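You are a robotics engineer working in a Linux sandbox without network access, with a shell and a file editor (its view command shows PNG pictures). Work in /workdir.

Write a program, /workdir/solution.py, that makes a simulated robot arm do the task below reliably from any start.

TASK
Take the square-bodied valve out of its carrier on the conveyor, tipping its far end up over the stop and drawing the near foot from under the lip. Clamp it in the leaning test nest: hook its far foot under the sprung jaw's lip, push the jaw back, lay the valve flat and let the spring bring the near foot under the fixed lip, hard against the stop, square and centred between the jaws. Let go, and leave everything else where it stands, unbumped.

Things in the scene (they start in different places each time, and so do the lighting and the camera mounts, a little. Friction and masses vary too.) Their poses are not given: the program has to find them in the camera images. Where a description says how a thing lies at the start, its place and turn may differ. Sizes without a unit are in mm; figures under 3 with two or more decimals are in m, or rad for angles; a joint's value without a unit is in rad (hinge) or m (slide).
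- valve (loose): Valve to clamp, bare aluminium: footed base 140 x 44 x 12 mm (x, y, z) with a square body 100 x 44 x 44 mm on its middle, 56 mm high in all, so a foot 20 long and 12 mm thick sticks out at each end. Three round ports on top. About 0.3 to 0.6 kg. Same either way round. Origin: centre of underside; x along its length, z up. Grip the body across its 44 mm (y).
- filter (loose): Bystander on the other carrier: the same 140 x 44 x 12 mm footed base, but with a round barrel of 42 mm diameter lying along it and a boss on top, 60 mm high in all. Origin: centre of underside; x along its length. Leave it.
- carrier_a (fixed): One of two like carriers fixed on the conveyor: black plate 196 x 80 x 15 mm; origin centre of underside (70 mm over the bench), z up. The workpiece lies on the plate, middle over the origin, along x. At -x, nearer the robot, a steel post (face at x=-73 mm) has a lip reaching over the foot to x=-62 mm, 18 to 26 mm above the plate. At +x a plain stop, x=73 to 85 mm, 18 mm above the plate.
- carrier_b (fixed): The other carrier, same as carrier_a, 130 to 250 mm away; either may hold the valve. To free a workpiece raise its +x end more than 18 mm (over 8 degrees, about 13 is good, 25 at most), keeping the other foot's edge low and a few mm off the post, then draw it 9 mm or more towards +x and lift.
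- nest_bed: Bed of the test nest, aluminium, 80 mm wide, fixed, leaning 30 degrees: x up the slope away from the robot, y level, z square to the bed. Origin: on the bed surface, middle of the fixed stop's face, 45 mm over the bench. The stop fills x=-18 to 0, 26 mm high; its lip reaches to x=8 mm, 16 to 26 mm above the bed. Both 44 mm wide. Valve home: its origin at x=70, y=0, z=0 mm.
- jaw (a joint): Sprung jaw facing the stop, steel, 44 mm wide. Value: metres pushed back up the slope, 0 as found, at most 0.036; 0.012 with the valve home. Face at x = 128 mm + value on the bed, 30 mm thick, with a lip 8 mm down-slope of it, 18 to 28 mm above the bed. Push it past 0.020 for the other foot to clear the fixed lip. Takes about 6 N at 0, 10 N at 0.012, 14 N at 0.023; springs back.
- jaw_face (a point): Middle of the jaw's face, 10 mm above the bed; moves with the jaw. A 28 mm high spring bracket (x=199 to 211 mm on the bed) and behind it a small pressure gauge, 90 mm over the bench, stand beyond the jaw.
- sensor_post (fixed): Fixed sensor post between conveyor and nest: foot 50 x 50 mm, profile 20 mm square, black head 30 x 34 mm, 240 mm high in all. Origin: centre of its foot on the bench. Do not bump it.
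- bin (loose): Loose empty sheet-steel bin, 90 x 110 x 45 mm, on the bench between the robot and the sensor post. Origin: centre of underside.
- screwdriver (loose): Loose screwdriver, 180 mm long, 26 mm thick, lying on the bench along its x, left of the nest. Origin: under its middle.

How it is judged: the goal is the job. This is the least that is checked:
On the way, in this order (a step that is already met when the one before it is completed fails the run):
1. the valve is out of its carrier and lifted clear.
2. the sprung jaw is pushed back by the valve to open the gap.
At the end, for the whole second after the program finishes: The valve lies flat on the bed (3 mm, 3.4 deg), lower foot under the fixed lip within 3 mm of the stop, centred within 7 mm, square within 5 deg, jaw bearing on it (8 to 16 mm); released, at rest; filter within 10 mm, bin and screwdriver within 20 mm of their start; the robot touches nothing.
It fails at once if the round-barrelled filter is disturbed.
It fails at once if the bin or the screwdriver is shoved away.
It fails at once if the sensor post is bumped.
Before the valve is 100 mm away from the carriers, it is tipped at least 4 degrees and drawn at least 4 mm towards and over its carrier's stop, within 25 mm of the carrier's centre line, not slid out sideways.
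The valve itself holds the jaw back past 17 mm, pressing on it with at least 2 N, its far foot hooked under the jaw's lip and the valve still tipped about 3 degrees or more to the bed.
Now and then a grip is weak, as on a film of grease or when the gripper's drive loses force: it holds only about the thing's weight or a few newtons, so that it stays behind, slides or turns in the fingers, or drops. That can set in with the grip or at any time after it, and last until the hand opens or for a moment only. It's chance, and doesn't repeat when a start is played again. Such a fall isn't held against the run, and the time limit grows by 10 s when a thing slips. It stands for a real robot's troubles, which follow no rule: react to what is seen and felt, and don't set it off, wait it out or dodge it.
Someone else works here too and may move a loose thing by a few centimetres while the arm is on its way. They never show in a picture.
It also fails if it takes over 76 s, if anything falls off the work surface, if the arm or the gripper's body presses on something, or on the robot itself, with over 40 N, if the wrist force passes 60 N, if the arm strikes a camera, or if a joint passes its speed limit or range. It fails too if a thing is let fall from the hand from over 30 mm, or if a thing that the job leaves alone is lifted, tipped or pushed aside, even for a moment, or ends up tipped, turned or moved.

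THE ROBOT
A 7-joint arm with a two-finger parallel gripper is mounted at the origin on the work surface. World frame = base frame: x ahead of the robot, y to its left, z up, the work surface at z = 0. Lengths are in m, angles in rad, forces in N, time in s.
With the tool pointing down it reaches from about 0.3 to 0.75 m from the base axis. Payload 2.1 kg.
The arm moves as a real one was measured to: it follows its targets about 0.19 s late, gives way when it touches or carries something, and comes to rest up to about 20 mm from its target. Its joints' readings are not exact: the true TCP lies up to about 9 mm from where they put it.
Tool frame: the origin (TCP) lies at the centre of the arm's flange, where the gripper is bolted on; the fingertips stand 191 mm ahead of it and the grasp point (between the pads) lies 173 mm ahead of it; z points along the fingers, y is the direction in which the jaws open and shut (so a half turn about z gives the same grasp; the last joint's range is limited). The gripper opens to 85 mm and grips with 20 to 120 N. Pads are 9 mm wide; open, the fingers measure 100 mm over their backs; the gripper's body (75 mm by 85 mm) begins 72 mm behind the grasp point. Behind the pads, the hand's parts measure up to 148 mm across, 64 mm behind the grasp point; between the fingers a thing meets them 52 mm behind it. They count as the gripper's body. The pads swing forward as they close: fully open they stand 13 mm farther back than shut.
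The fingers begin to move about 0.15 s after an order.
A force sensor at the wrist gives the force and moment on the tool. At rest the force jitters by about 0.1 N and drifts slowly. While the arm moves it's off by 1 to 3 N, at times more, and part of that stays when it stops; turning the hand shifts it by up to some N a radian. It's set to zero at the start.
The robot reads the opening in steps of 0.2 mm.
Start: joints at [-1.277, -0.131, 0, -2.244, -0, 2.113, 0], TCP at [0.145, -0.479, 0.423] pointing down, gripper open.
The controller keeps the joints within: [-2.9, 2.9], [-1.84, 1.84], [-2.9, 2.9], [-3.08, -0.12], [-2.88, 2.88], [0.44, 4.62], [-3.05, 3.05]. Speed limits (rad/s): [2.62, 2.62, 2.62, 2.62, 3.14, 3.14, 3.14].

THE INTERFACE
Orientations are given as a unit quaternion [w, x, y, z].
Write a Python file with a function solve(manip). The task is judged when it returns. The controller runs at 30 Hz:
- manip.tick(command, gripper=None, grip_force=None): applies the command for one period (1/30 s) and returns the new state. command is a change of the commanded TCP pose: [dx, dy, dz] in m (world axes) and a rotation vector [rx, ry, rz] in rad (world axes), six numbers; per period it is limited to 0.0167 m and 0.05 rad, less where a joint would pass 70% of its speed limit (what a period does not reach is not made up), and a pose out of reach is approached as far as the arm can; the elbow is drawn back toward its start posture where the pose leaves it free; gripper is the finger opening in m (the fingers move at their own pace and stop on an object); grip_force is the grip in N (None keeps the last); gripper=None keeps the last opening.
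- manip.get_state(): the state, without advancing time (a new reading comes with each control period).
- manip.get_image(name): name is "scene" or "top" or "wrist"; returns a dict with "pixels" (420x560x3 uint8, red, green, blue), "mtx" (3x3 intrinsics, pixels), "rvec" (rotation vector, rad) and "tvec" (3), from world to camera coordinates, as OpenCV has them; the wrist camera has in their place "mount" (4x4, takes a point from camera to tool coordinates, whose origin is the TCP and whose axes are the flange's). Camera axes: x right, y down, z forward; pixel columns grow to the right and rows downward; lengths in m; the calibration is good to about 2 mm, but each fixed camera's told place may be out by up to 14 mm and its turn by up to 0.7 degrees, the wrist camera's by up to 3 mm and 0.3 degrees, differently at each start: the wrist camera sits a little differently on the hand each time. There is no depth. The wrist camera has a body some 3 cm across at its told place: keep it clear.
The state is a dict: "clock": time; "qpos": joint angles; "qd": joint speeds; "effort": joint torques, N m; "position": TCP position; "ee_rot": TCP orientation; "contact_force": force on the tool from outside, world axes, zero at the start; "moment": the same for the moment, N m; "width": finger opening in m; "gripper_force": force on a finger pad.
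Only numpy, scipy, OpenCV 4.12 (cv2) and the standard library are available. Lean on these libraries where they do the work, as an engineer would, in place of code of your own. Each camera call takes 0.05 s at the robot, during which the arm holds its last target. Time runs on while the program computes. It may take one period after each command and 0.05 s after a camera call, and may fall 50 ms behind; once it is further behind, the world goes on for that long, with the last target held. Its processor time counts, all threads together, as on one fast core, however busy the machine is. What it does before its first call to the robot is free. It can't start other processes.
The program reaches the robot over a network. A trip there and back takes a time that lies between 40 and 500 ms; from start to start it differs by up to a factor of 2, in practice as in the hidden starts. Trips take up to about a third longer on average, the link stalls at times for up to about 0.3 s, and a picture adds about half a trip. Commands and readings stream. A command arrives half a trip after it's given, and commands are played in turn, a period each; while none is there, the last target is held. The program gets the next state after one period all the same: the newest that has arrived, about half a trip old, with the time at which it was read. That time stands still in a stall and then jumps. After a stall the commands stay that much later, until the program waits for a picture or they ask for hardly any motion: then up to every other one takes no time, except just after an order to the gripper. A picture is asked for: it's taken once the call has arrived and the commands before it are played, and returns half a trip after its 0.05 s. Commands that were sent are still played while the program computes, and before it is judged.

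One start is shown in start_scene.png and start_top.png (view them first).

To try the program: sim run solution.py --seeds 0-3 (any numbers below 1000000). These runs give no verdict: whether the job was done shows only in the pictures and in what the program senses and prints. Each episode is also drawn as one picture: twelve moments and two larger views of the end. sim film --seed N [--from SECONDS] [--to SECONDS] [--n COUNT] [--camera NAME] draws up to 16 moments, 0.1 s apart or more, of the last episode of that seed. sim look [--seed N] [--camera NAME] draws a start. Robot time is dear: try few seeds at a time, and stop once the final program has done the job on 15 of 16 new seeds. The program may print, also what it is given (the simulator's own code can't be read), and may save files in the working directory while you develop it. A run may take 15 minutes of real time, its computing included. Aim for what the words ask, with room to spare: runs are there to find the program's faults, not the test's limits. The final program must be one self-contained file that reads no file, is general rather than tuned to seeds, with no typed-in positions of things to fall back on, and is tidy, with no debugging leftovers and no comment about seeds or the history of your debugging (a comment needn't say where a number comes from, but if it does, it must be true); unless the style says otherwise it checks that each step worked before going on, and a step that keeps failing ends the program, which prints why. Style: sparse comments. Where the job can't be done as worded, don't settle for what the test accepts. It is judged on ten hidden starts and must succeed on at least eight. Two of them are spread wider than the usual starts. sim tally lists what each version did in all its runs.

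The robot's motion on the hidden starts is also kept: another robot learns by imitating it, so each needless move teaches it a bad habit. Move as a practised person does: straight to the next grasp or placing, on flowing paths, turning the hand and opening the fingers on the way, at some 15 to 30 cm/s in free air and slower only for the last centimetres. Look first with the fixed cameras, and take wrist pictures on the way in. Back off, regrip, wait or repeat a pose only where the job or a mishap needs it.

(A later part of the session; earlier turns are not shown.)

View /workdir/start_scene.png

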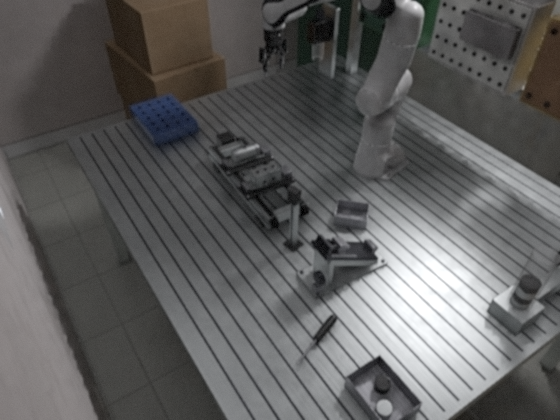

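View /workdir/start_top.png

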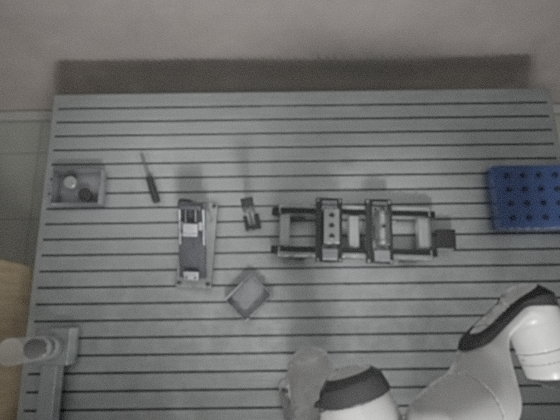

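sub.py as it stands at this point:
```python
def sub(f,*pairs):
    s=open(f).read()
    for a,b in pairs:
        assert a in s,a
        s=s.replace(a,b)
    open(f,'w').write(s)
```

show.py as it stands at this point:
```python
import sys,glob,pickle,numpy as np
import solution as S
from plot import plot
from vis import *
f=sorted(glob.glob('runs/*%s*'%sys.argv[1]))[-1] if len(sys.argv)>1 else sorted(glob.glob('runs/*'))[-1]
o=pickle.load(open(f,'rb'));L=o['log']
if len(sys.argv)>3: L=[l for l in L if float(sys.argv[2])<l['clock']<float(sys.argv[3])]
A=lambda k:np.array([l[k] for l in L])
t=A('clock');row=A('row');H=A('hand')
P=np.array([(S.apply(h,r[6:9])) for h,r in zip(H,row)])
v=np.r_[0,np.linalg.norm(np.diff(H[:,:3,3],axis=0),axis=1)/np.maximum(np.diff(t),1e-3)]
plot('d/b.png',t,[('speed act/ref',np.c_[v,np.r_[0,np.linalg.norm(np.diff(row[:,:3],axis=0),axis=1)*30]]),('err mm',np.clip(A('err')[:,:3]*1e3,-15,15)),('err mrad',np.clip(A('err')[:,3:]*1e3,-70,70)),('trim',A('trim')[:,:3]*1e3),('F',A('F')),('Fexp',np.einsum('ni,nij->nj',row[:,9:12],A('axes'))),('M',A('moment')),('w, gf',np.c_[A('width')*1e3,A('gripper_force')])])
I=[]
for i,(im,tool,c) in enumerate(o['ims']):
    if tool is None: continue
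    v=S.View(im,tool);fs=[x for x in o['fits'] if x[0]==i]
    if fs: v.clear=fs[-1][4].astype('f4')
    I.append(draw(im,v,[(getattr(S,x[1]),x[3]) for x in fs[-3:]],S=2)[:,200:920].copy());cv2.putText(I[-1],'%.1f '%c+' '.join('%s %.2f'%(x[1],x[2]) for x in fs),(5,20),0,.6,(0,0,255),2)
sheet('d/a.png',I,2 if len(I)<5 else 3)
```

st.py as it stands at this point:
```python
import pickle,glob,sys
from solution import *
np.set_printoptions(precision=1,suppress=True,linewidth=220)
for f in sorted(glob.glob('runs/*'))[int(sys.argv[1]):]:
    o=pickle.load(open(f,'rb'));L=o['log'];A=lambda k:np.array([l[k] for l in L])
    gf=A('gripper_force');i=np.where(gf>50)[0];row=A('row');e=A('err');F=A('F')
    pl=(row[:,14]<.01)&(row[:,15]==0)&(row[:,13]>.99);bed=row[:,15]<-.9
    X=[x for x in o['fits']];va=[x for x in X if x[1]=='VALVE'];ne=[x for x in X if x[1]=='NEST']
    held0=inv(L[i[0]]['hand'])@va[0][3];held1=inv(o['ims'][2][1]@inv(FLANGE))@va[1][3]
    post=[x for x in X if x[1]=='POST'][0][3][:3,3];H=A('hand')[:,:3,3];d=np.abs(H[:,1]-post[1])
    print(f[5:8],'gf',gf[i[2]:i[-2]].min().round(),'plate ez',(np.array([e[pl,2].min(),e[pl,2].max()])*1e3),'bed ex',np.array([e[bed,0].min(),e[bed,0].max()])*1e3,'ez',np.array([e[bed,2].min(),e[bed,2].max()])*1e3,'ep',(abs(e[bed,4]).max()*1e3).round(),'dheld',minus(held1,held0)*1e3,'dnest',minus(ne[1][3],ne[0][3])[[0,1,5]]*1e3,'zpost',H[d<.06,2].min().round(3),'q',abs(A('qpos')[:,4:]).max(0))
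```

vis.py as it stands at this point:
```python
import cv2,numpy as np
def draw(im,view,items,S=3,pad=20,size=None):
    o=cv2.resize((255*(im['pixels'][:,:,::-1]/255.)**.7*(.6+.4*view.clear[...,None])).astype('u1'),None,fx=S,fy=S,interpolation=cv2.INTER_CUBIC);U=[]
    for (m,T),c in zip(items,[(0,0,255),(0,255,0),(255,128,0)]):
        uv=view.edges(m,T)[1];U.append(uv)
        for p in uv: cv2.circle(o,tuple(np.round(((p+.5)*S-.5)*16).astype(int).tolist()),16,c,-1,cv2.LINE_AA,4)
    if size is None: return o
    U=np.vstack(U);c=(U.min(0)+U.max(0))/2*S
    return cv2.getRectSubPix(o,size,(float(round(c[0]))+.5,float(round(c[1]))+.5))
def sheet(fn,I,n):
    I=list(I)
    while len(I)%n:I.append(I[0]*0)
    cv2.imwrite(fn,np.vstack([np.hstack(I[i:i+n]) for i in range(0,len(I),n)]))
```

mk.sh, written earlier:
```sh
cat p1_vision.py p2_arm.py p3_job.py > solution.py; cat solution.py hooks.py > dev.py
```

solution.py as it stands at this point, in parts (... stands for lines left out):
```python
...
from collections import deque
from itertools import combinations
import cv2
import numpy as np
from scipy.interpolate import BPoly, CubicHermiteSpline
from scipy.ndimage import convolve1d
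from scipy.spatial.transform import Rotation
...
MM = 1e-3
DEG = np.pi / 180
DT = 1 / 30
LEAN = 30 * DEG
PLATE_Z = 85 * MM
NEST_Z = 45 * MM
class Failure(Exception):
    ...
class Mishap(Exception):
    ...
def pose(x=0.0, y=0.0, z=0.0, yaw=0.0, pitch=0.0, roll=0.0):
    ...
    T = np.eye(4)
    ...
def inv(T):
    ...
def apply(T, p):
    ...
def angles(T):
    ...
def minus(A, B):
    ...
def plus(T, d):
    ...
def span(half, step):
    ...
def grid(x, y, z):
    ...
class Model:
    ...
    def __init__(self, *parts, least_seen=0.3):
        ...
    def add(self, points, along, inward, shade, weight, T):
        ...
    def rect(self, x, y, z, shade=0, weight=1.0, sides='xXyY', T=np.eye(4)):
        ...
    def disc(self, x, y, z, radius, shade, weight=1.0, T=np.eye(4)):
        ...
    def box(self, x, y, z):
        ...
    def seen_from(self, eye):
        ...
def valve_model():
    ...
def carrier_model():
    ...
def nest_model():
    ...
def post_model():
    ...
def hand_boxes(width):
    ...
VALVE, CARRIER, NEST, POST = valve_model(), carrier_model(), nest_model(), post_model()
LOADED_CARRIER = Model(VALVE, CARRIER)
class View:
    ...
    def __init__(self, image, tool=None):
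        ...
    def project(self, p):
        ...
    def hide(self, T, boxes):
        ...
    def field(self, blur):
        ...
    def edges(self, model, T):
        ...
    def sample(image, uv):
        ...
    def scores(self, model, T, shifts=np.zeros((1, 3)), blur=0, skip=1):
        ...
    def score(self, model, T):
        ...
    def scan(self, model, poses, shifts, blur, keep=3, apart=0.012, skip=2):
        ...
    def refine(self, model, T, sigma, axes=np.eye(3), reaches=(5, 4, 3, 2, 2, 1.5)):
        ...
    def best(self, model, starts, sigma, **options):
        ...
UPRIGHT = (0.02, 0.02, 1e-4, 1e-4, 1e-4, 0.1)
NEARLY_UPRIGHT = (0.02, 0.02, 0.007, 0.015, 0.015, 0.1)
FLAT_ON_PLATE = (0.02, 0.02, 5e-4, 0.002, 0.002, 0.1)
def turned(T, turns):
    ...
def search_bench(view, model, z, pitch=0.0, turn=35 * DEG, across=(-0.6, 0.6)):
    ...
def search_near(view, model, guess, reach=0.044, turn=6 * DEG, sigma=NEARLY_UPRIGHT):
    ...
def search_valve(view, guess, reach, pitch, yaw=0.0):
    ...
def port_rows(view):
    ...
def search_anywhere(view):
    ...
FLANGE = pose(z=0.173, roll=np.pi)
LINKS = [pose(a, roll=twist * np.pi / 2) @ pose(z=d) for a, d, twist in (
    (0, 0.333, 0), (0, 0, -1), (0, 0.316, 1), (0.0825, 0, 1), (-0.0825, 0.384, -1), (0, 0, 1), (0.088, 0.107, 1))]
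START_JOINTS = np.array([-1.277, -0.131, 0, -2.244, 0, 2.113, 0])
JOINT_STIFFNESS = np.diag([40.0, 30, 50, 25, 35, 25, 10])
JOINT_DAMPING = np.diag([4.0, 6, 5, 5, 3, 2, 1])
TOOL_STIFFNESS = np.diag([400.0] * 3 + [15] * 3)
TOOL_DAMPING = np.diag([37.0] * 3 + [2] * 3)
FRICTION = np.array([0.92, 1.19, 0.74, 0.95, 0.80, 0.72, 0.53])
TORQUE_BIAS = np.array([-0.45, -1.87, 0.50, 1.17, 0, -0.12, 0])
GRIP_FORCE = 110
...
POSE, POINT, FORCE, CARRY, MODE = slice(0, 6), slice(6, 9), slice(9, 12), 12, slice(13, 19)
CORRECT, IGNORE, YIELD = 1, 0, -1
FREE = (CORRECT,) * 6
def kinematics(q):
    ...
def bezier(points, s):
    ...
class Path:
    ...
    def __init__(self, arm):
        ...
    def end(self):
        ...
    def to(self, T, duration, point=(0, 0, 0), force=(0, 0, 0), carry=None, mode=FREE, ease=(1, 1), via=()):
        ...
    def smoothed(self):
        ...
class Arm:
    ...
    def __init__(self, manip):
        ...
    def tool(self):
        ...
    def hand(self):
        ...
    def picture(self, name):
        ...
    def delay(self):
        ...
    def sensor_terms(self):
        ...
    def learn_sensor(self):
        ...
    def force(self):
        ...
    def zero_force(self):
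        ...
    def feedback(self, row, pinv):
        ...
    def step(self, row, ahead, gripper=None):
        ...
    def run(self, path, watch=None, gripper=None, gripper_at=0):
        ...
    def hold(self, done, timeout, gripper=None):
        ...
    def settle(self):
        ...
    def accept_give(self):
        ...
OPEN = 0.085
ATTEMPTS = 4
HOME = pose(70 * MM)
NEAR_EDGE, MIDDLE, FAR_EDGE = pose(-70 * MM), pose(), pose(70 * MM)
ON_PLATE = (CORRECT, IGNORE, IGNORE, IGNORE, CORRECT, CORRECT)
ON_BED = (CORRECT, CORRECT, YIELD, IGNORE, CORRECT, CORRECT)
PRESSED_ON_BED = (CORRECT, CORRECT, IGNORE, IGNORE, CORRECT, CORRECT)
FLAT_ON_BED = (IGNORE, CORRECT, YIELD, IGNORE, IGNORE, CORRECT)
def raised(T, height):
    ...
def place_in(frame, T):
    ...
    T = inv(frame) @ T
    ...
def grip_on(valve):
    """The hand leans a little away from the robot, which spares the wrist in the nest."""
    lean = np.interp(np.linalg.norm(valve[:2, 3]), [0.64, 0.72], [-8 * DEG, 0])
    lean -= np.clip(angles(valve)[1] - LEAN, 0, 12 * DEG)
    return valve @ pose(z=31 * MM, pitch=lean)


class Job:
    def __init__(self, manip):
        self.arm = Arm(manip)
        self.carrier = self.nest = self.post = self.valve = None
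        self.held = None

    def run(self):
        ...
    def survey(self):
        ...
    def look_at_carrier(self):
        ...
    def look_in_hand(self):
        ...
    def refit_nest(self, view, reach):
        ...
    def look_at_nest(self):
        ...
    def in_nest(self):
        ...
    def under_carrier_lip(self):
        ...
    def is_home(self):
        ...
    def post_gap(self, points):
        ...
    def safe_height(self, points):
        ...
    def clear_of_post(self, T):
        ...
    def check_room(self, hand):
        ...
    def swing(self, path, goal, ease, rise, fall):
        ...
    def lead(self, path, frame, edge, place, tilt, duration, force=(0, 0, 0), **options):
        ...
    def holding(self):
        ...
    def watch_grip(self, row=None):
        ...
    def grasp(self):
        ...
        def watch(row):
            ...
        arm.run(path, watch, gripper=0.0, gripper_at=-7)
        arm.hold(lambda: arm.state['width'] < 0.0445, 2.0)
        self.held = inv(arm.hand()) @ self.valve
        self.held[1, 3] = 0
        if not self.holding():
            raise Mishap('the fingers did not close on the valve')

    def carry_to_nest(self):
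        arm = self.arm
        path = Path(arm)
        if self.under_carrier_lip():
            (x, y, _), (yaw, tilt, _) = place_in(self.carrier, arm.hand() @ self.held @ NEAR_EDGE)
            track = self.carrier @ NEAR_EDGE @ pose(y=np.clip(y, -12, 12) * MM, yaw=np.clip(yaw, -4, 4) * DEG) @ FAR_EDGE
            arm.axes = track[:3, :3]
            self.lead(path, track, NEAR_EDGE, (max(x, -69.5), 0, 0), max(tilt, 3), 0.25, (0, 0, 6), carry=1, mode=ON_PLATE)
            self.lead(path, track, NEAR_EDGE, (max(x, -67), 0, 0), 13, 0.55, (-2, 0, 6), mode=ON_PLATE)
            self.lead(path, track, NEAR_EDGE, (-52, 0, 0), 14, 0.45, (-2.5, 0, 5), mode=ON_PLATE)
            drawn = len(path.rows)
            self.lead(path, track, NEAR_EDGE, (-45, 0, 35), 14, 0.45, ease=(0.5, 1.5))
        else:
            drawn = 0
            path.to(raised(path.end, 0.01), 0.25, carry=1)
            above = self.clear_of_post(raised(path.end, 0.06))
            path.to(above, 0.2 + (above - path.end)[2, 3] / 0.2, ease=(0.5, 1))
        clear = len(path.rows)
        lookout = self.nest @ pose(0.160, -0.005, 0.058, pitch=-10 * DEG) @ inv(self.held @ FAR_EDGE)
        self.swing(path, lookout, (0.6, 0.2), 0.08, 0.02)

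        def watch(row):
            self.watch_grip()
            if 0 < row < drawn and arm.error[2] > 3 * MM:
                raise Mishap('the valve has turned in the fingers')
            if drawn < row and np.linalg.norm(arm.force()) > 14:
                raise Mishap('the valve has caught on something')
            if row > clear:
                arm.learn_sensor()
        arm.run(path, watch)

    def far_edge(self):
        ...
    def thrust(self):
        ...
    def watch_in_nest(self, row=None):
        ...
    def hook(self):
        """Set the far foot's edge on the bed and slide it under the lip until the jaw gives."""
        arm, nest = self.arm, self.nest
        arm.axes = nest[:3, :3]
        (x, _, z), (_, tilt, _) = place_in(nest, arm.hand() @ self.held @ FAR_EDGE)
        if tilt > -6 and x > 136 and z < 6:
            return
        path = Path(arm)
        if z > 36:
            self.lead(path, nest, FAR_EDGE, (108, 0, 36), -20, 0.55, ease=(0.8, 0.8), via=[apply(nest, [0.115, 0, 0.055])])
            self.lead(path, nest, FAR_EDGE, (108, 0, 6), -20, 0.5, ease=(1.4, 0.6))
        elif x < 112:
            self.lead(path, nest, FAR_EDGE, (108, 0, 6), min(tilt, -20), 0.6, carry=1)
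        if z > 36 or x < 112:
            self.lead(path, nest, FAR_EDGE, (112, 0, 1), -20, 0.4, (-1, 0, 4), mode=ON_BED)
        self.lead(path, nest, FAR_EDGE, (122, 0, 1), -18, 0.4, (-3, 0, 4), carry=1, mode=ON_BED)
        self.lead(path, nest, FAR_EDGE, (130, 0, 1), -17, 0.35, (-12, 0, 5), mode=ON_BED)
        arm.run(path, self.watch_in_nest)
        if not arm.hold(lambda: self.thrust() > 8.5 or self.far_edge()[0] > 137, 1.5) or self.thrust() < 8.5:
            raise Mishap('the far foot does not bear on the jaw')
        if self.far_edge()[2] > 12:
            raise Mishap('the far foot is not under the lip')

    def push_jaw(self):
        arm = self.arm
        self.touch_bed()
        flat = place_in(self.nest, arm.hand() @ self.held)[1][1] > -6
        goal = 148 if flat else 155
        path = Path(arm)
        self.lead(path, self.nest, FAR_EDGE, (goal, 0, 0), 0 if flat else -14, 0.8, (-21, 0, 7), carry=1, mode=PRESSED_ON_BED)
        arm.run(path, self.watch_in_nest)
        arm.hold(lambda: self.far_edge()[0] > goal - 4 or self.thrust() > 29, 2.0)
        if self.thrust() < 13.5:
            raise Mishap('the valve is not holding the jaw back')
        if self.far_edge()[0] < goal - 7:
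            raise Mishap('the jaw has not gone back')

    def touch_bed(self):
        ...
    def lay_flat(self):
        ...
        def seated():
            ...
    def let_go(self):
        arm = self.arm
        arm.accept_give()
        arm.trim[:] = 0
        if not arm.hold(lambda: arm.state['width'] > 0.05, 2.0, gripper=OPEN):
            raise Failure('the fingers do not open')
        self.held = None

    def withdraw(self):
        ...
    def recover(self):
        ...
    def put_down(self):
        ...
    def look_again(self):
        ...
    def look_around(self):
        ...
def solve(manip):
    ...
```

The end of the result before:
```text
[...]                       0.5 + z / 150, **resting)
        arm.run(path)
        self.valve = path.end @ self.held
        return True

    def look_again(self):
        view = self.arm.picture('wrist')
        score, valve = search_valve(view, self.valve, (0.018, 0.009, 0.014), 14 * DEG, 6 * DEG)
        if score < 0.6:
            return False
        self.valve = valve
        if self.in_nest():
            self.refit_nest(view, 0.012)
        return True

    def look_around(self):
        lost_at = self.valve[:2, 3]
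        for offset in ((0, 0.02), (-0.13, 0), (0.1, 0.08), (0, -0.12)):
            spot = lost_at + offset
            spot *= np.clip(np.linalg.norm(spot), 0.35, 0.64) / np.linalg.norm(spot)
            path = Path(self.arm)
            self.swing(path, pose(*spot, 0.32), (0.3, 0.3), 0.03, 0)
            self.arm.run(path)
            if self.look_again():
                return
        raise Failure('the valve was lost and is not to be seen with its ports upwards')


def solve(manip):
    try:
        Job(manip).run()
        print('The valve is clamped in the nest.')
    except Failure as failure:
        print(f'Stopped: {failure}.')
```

```bash
cd /workdir; python3 - <<'E'
from sub import sub
sub('p3_job.py',
("""        if z > 36:
            self.lead(path, nest, FAR_EDGE, (108, 0, 36), -20, 0.55, ease=(0.8, 0.8), via=[apply(nest, [0.115, 0, 0.055])])
""","""        if z > 12:
            over_jaw = [apply(nest, [0.115, 0, 0.055])]
            self.lead(path, nest, FAR_EDGE, (108, 0, 36), -20, 0.55, ease=(0.8, 0.8), via=over_jaw)
"""),("if z > 36 or x < 112","if z > 12 or x < 112"),
("""            track = self.carrier @ NEAR_EDGE @ pose(y=np.clip(y, -12, 12) * MM, yaw=np.clip(yaw, -4, 4) * DEG) @ FAR_EDGE
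""","""            askew = pose(y=np.clip(y, -12, 12) * MM, yaw=np.clip(yaw, -4, 4) * DEG)
            track = self.carrier @ NEAR_EDGE @ askew @ inv(NEAR_EDGE)
"""),
("0.25, (0, 0, 6), carry=1, mode=ON_PLATE)","0.25, (0, 0, 6),\n                      carry=1, mode=ON_PLATE)"),
("0.8, (-21, 0, 7), carry=1, mode=PRESSED_ON_BED)","0.8, (-21, 0, 7),\n                  carry=1, mode=PRESSED_ON_BED)"),
("        self.held = None\n\n    def run","        self.held = None  # the valve's pose in the hand\n\n    def run"),
("""    def carry_to_nest(self):
""","""    def carry_to_nest(self):
        \"\"\"Tip, draw and lift the valve, and swing it to where the camera sees the nest's stop behind it.\"\"\"
"""))
E
sh mk.sh; cat > t6.py <<'E'
from solution import *
import itertools
np.set_printoptions(precision=2,suppress=True,linewidth=200)
class Fake:
    def get_state(s):
        T=kinematics(START_JOINTS)[0];return dict(position=T[:3,3],ee_rot=np.roll(Rotation.from_matrix(T[:3,:3]).as_quat(),1))
lo=np.array([-2.9,-1.84,-2.9,-3.08,-2.88,.44,-3.05]);hi=np.array([2.9,1.84,2.9,-.12,2.88,4.62,3.05]);vl=np.array([2.62]*4+[3.14]*3);R=[]
for (vx,vy),nx,ny,na in itertools.product([(.42,-.05),(.63,-.38)],[.32,.45,.6],[.22,.45],[-.4,0,.4]):
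    j=Job(Fake());j.valve=pose(vx,vy,.085);j.nest=pose(nx,ny,.045,na,LEAN);j.post=pose(nx+.08,max(vy+.17,ny-.16));g=grip_on(j.valve);j.held=inv(g)@j.valve
    p=Path(j.arm);j.swing(p,raised(g,.085),(.3,.2),.01,.04);p.to(g,.9);j.lead(p,j.valve,NEAR_EDGE,(-52,0,0),14,1.2);j.lead(p,j.valve,NEAR_EDGE,(-45,0,35),14,.45)
    j.swing(p,j.nest@pose(.16,-.005,.058,pitch=-10*DEG)@inv(j.held@FAR_EDGE),(.6,.2),.08,.02)
    for pl,t,d in(((108,0,36),-20,.55),((108,0,0),-20,.9),((155,0,0),-14,1.6),((158,0,0),0,.85),((140,0,0),0,1)):j.lead(p,j.nest,FAR_EDGE,pl,t,d)
    p.to(p.end@pose(z=.07),.55,ease=(.6,.6));q=START_JOINTS.copy();Q=[];rows=p.smoothed()
    for r in rows:
        T,J=kinematics(q);P=np.linalg.pinv(J);q=q+P@minus(pose(*r[:6])@FLANGE,T)-.024*(np.eye(7)-P@J)[:,2]*q[2];Q.append(q)
    Q=np.array(Q);R.append([vx,nx,ny,na,(abs(np.diff(Q,axis=0))*30/vl).max(),np.minimum(Q-lo,hi-Q).min(),Q[:,5].max(),abs(Q[:,4]).max(),rows[:,2].max()])
R=np.array(R);print(R[np.argsort(-R[:,4])[:8]],R.min(0),R.max(0),sep='\n')
E
python3 t6.py; awk 'length>120' solution.py
```

```text
[[ 0.63  0.45  0.22  0.4   0.78  0.37  3.3   0.9   0.37]
 [ 0.63  0.32  0.22  0.4   0.69 -0.03  3.38  0.5   0.37]
 [ 0.63  0.32  0.22  0.    0.66  0.08  3.09  1.19  0.37]
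 [ 0.63  0.45  0.22  0.    0.43  0.42  2.97  1.31  0.37]
 [ 0.63  0.32  0.45  0.4   0.31  0.6   2.88  1.13  0.37]
 [ 0.42  0.32  0.22  0.    0.3   0.17  2.94  0.74  0.36]
 [ 0.42  0.32  0.22  0.4   0.29  0.11  3.11  0.35  0.36]
 [ 0.63  0.6   0.22  0.    0.28  0.82  3.    0.66  0.37]]
[ 0.42  0.32  0.22 -0.4   0.2  -0.03  2.41  0.12  0.36]
[0.63 0.6  0.45 0.4  0.78 0.84 3.38 1.31 0.37]
```

```bash
cd /workdir; sed -i 's/\[0.64, 0.72\], \[-8 \* DEG, 0\]/[0.70, 0.78], [-8 * DEG, 0]/' p3_job.py; sh mk.sh; python3 t6.py | tail -2; sim run solution.py --seeds 1000-1007
```

```text
[ 0.42  0.32  0.22 -0.4   0.2   0.05  2.35  0.12  0.36]
[0.63 0.6  0.45 0.4  0.58 0.84 3.23 0.96 0.37]
seed 1000: ran (27.75 s, 1.59 s of it while the program computed)
  peaks (forces smoothed over 0.04 s; joint_speed as a share of its limit): {'wrist_N': 25.93, 'joint_speed': 0.24}
  printed:
    Mishap at 6.5 s: the valve has turned in the fingers.
    The valve is clamped in the nest.
seed 1001: ran (20.74 s, 1.08 s of it while the program computed)
  peaks (forces smoothed over 0.04 s; joint_speed as a share of its limit): {'wrist_N': 24.18, 'joint_speed': 0.2}
  printed:
    The valve is clamped in the nest.
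seed 1002: ran (21.86 s, 1.27 s of it while the program computed)
  peaks (forces smoothed over 0.04 s; joint_speed as a share of its limit): {'wrist_N': 25.47, 'joint_speed': 0.25}
  printed:
    The valve is clamped in the nest.
seed 1003: ran (21.3 s, 1.23 s of it while the program computed)
  peaks (forces smoothed over 0.04 s; joint_speed as a share of its limit): {'wrist_N': 26.69, 'joint_speed': 0.29}
  printed:
    The valve is clamped in the nest.
seed 1004: ran (19.97 s, 1.15 s of it while the program computed)
  peaks (forces smoothed over 0.04 s; joint_speed as a share of its limit): {'wrist_N': 25.52, 'joint_speed': 0.21}
  printed:
    The valve is clamped in the nest.
seed 1005: ran (21.25 s, 1.07 s of it while the program computed)
  peaks (forces smoothed over 0.04 s; joint_speed as a share of its limit): {'wrist_N': 26.37, 'joint_speed': 0.22}
  printed:
    The valve is clamped in the nest.
seed 1006: ran (28.1 s, 1.5 s of it while the program computed)
  peaks (forces smoothed over 0.04 s; joint_speed as a share of its limit): {'wrist_N': 25.88, 'joint_speed': 0.18}
  printed:
    Mishap at 6.8 s: the valve has turned in the fingers.
    The valve is clamped in the nest.
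seed 1007: ran (20.04 s, 1.02 s of it while the program computed)
  peaks (forces smoothed over 0.04 s; joint_speed as a share of its limit): {'wrist_N': 26.64, 'joint_speed': 0.3}
  printed:
    The valve is clamped in the nest.
seed 1000 drawn, picture: /workdir/pics/film_37_1000.png
seed 1001 drawn, picture: /workdir/pics/film_37_1001.png
seed 1002 drawn, picture: /workdir/pics/film_37_1002.png
seed 1003 drawn, picture: /workdir/pics/film_37_1003.png
seed 1004 drawn, picture: /workdir/pics/film_37_1004.png
seed 1005 drawn, picture: /workdir/pics/film_37_1005.png
seed 1006 drawn, picture: /workdir/pics/film_37_1006.png
seed 1007 drawn, picture: /workdir/pics/film_37_1007.png
8 run
```

```bash
cd /workdir; sim film --seed 1000 --from 5.9 --to 7.4 --n 12 --camera wrist; sim film --seed 1006 --from 6.2 --to 7.7 --n 12 --camera wrist; python3 -c "
import cv2,glob,numpy as np
f=sorted(glob.glob('pics/part_*_100[06].png'));print(f);cv2.imwrite('d/a.png',np.vstack([cv2.imread(x) for x in f]))"; sim tally | tail -8
```

View /workdir/d/a.png

```text
picture: /workdir/pics/part_1_1000.png
picture: /workdir/pics/part_2_1006.png
['pics/part_1_1000.png', 'pics/part_2_1006.png']
version 11, f_13.py: 1 runs, on seeds 13; peak wrist force 7 N, highest fall 226 mm, largest shift of a thing to be left alone 0 mm
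version 12, f_9.py: 1 runs, on seeds 9; peak wrist force 27 N, highest fall 0 mm, largest shift of a thing to be left alone 0 mm
version 13, f_12.py: 1 runs, on seeds 12; peak wrist force 26 N, highest fall 22 mm, largest shift of a thing to be left alone 0 mm
version 14, f_11.py: 1 runs, on seeds 11; peak wrist force 25 N, highest fall 0 mm, largest shift of a thing to be left alone 0 mm
version 15, f_13.py: 1 runs, on seeds 13; peak wrist force 25 N, highest fall 210 mm, largest shift of a thing to be left alone 0 mm
version 16, f_14.py: 1 runs, on seeds 14; peak wrist force 24 N, highest fall 0 mm, largest shift of a thing to be left alone 0 mm
version 17, f15.py: 1 runs, on seeds 15; peak wrist force 25 N, highest fall 0 mm, largest shift of a thing to be left alone 0 mm
version 18, solution.py as it stands: 8 runs, on seeds 1000-1007; peak wrist force 27 N, highest fall 1 mm, largest shift of a thing to be left alone 0 mm
```

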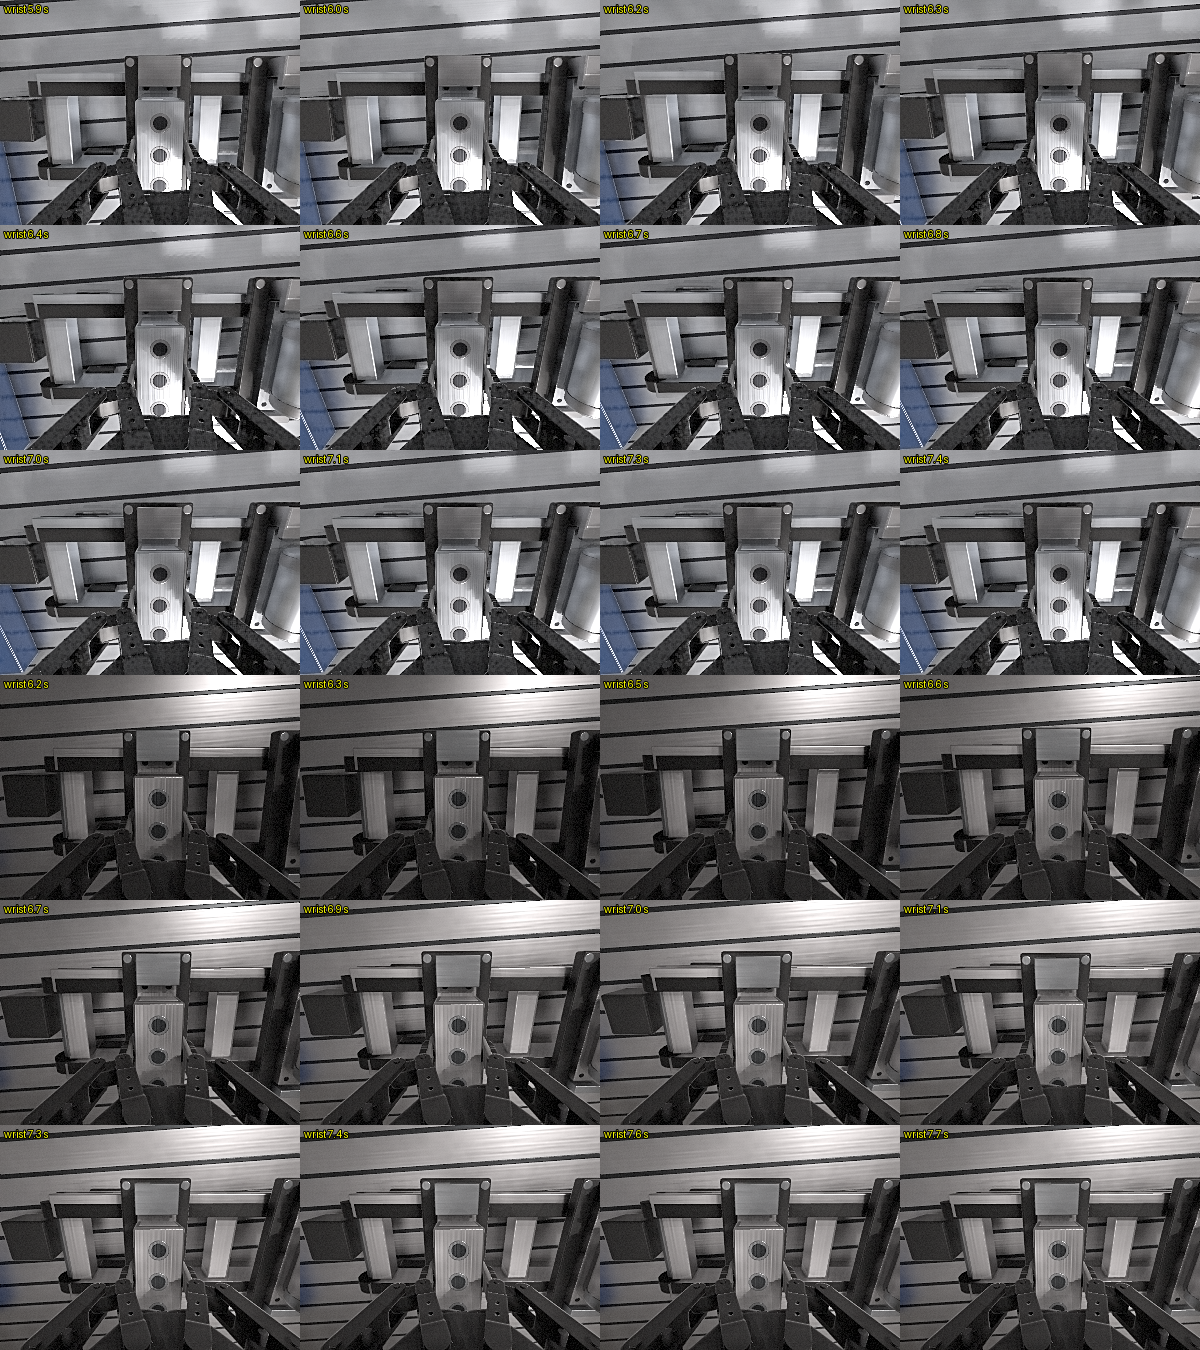

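```bash
cd /workdir; sim run dev.py --seeds 1000,1006 | grep -v drawn; python3 show.py 026_ 4.5 10; cp d/b.png d/c.png; python3 show.py 027_ 4.5 10; python3 -c "
import cv2,numpy as np
a=cv2.imread('d/c.png');b=cv2.imread('d/b.png')
cv2.imwrite('d/b.png',np.vstack([a[230:460],a[920:1150],a[1380:],b[230:460],b[920:1150],b[1380:]]))"; python3 st.py 26
```

View /workdir/d/b.png

```text
seed 1000: ran (21.19 s, 1.21 s of it while the program computed)
  peaks (forces smoothed over 0.04 s; joint_speed as a share of its limit): {'wrist_N': 26.13, 'joint_speed': 0.25}
  printed:
    end [ 0.3 -0.2  1.4  0.3  0.3  0.1]
    The valve is clamped in the nest.
    LO:0.54 NE:0.71 PO:0.89 CA:0.72 VA:0.89 VA:0.94 NE:0.88 VA:0.90 NE:0.77
    /workdir/runs/026_9906.pkl lag 8
seed 1006: ran (22.01 s, 1.2 s of it while the program computed)
  peaks (forces smoothed over 0.04 s; joint_speed as a share of its limit): {'wrist_N': 25.09, 'joint_speed': 0.18}
  printed:
    end [ 0.   0.9  2.3  0.1 -0.1  0.4]
    The valve is clamped in the nest.
    LO:0.54 NE:0.61 PO:0.80 CA:0.76 VA:0.91 VA:0.91 NE:0.82 VA:0.89 NE:0.71
    /workdir/runs/027_9907.pkl lag 10
2 run
026 gf 112.0 plate ez [-0.5  0.8] bed ex [-1.   2.3] ez [-0.6  0.6] ep 8.0 dheld [ 1.2  1.4  0.  -2.9  4.2 -0.8] dnest [-3.7 -6.6 29.3] zpost 0.319 q [0.8 2.7 1.6]
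027 gf 111.0 plate ez [-0.4  0.1] bed ex [-1.   4.2] ez [-4.8  0.6] ep 11.0 dheld [ 1.1  1.2  0.6  1.   3.2 -2.7] dnest [10.3 -3.  -0.4] zpost 0.315 q [0.5 2.8 1. ]
```

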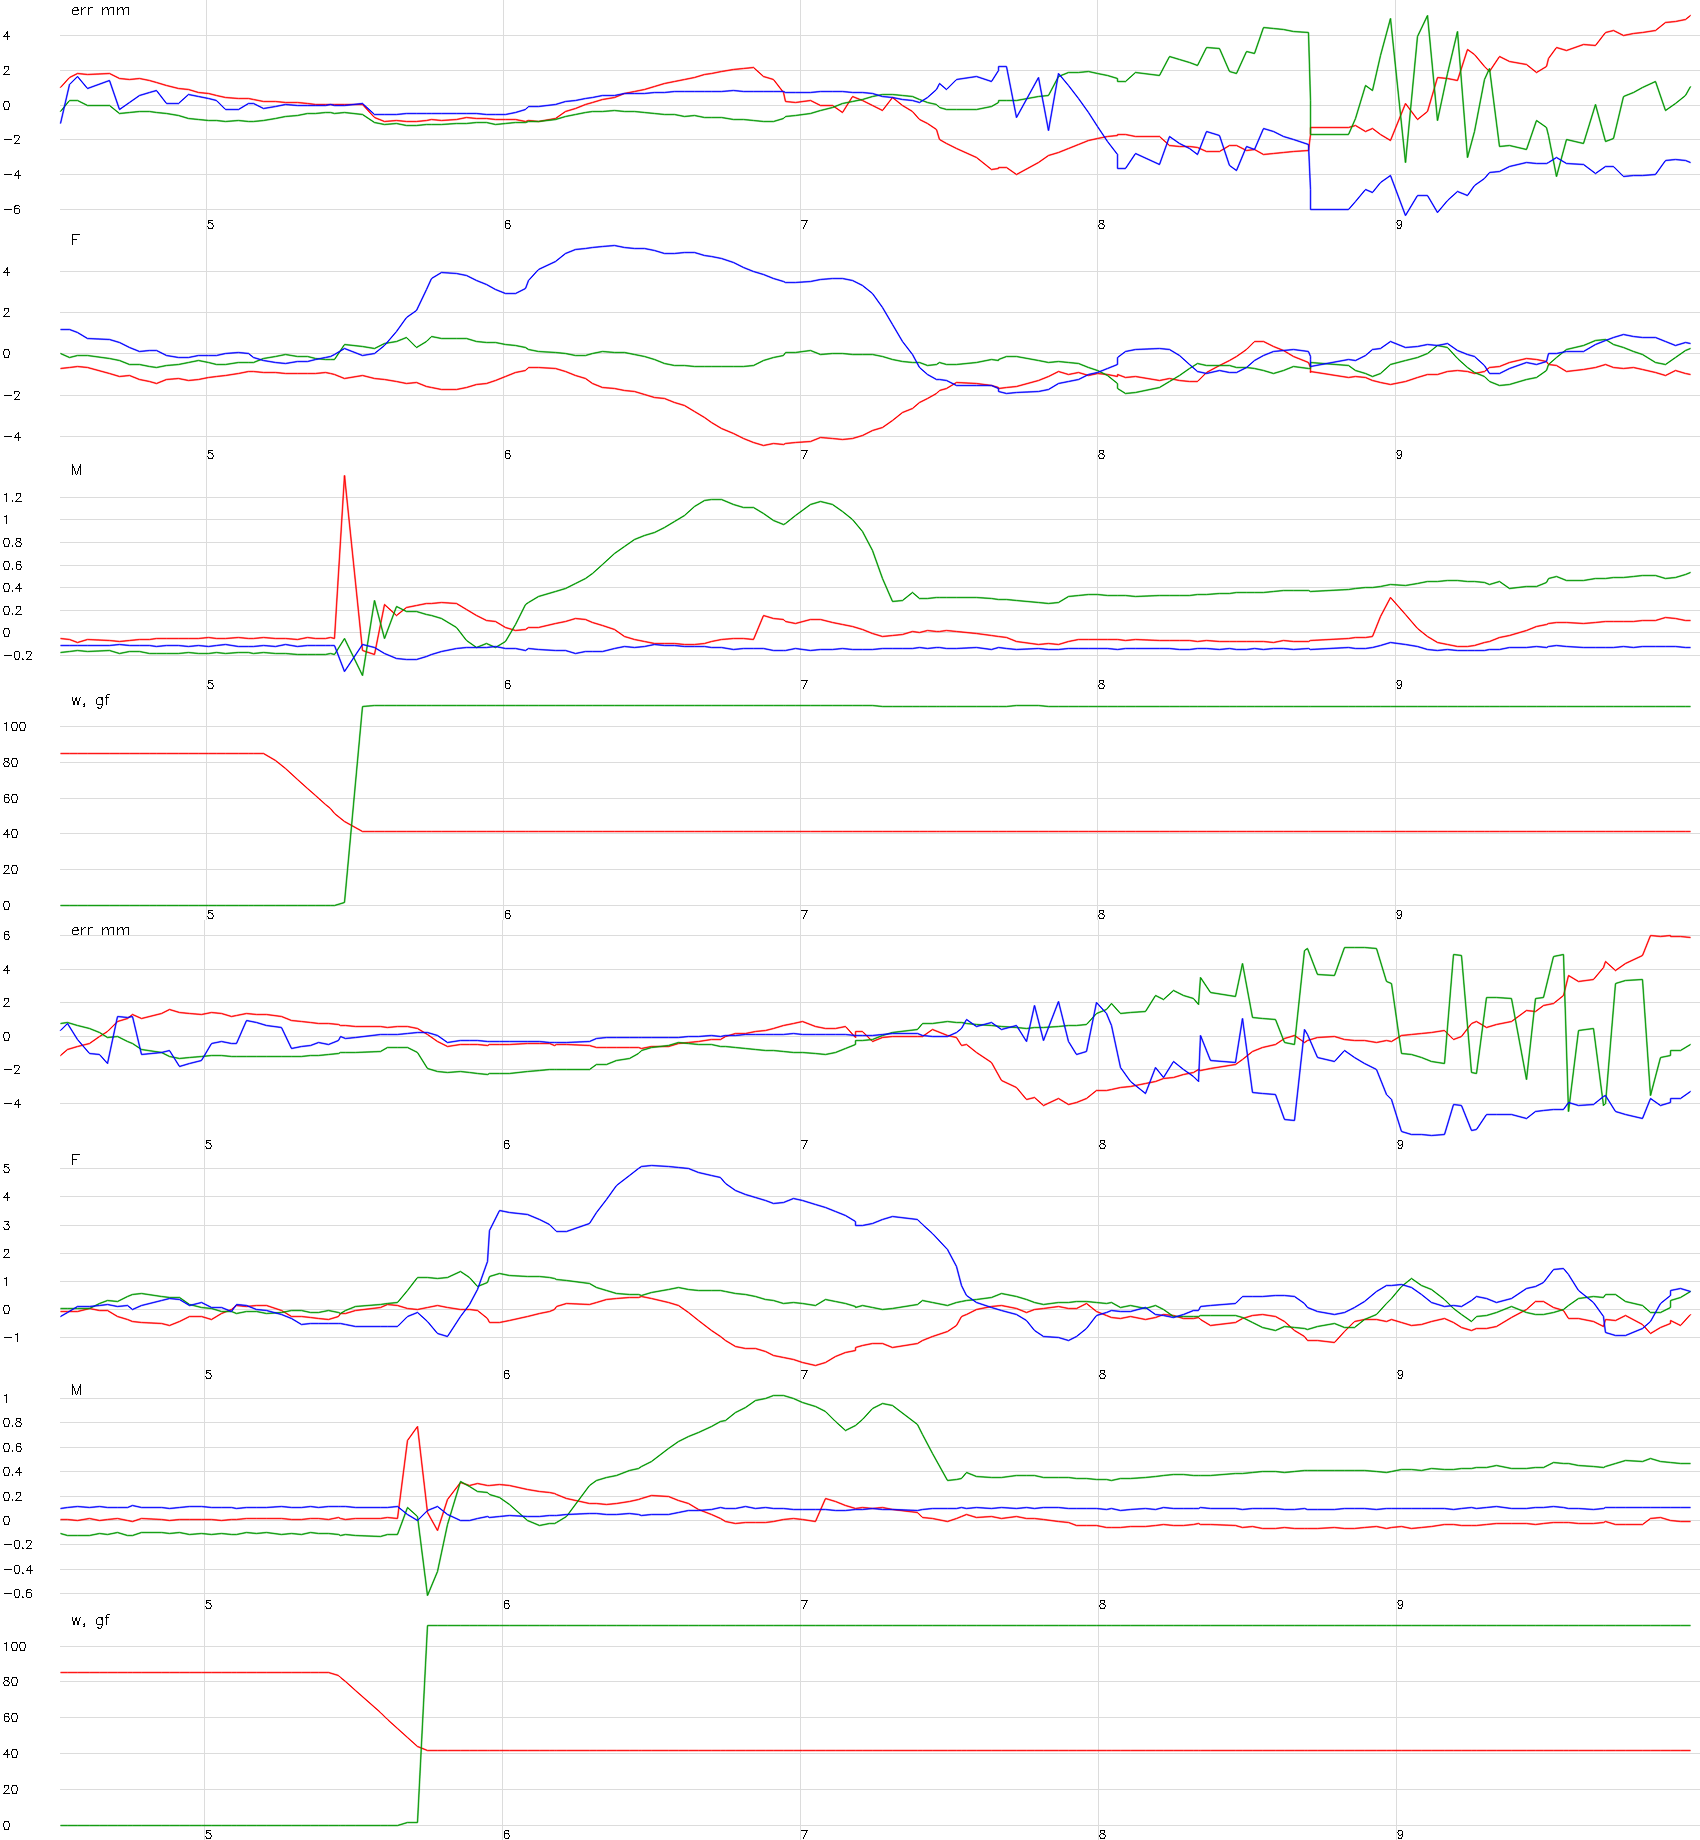

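```bash
cd /workdir; sim run solution.py --seeds 1008-1015 | grep -v drawn; sim tally | grep "as it stands"; python3 -c "
import cv2,glob,numpy as np
from vis import sheet
I=[]
for s in range(1000,1016):
    f=sorted(glob.glob(f'pics/film_*_{s}.png'),key=lambda x:int(x.split('_')[1]))[0]
    i=cv2.resize(cv2.imread(f)[700:1090,225:425],None,fx=1.2,fy=1.2);cv2.putText(i,str(s),(3,16),0,.6,(0,0,255),2);I.append(i)
sheet('d/a.png',I,8)"
```

View /workdir/d/a.png

```text
seed 1008: ran (20.14 s, 1.2 s of it while the program computed)
  peaks (forces smoothed over 0.04 s; joint_speed as a share of its limit): {'wrist_N': 24.93, 'joint_speed': 0.27}
  printed:
    The valve is clamped in the nest.
seed 1009: ran (20.46 s, 1.18 s of it while the program computed)
  peaks (forces smoothed over 0.04 s; joint_speed as a share of its limit): {'wrist_N': 26.76, 'joint_speed': 0.2}
  printed:
    The valve is clamped in the nest.
seed 1010: ran (21.51 s, 1.16 s of it while the program computed)
  peaks (forces smoothed over 0.04 s; joint_speed as a share of its limit): {'wrist_N': 25.67, 'joint_speed': 0.21}
  printed:
    The valve is clamped in the nest.
seed 1011: ran (21.57 s, 1.08 s of it while the program computed)
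  peaks (forces smoothed over 0.04 s; joint_speed as a share of its limit): {'wrist_N': 26.37, 'joint_speed': 0.24}
  printed:
    The valve is clamped in the nest.
seed 1012: ran (20.9 s, 1.12 s of it while the program computed)
  peaks (forces smoothed over 0.04 s; joint_speed as a share of its limit): {'wrist_N': 25.91, 'joint_speed': 0.34}
  printed:
    The valve is clamped in the nest.
seed 1013: ran (21.74 s, 1.12 s of it while the program computed)
  peaks (forces smoothed over 0.04 s; joint_speed as a share of its limit): {'wrist_N': 24.86, 'joint_speed': 0.19}
  printed:
    The valve is clamped in the nest.
seed 1014: ran (21.11 s, 1.14 s of it while the program computed)
  peaks (forces smoothed over 0.04 s; joint_speed as a share of its limit): {'wrist_N': 26.48, 'joint_speed': 0.19}
  printed:
    The valve is clamped in the nest.
seed 1015: ran (20.53 s, 1.07 s of it while the program computed)
  peaks (forces smoothed over 0.04 s; joint_speed as a share of its limit): {'wrist_N': 25.79, 'joint_speed': 0.39}
  printed:
    The valve is clamped in the nest.
8 run
version 18, solution.py as it stands: 16 runs, on seeds 1000-1015; peak wrist force 27 N, highest fall 1 mm, largest shift of a thing to be left alone 0 mm
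```

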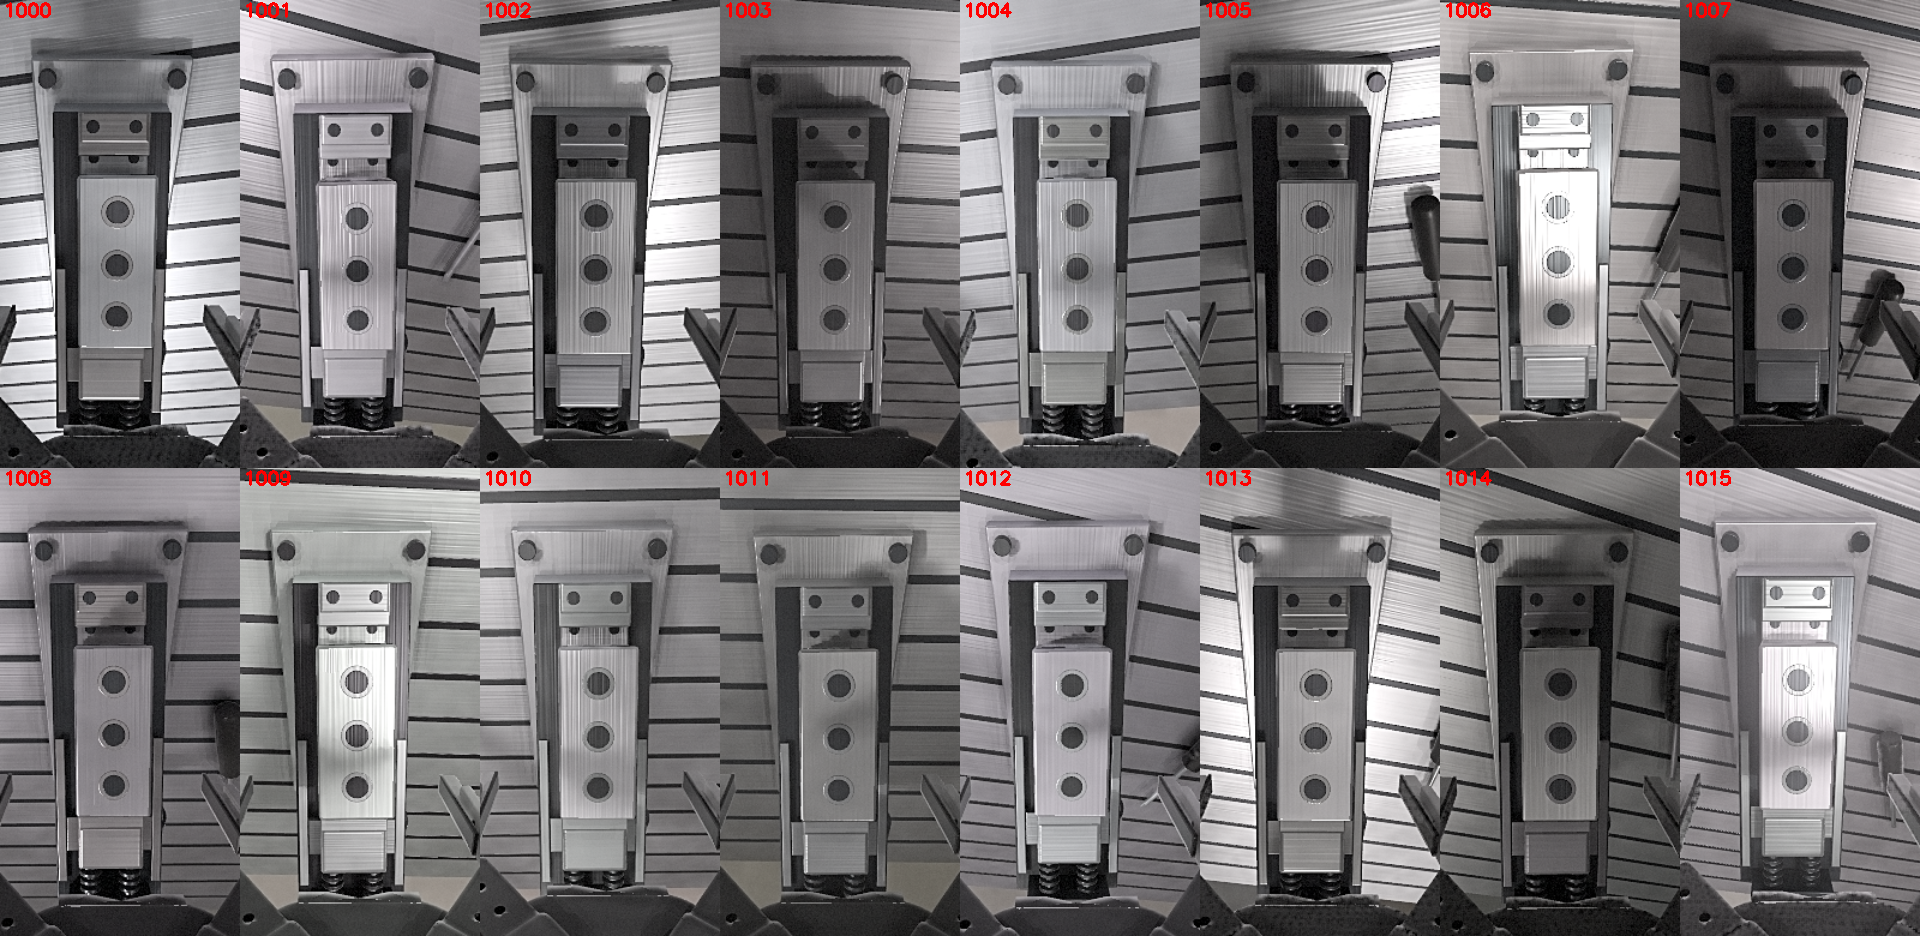

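```bash
cd /workdir; grep -nE "print|seed|open\(|pickle|dev_|^import|^from" solution.py; wc -l solution.py; mkdir -p devfiles; mv an*.py t?.py ba.py cal.py ex1.py grab.py v.py kin.py plot.py vis.py show.py st.py sub.py hooks.py fault.py dev.py p?_*.py *.sh d looks runs devfiles/; ls; sim tally | tail -3
```

```text
2:from collections import deque
3:from itertools import combinations
5:import cv2
6:import numpy as np
7:from scipy.interpolate import BPoly, CubicHermiteSpline
8:from scipy.ndimage import convolve1d
9:from scipy.spatial.transform import Rotation
657:                print(f'Mishap at {self.arm.state["clock"]:.1f} s: {mishap}.')
1021:        print('The valve is clamped in the nest.')
1023:        print(f'Stopped: {failure}.')
1023 solution.py
devfiles
pics
solution.py
start_scene.png
start_top.png
version 17, f15.py: 1 runs, on seeds 15; peak wrist force 25 N, highest fall 0 mm, largest shift of a thing to be left alone 0 mm
version 18, solution.py as it stands: 16 runs, on seeds 1000-1015; peak wrist force 27 N, highest fall 1 mm, largest shift of a thing to be left alone 0 mm
version 19, dev.py: 2 runs, on seeds 1000,1006; peak wrist force 26 N, highest fall 0 mm, largest shift of a thing to be left alone 0 mm
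```

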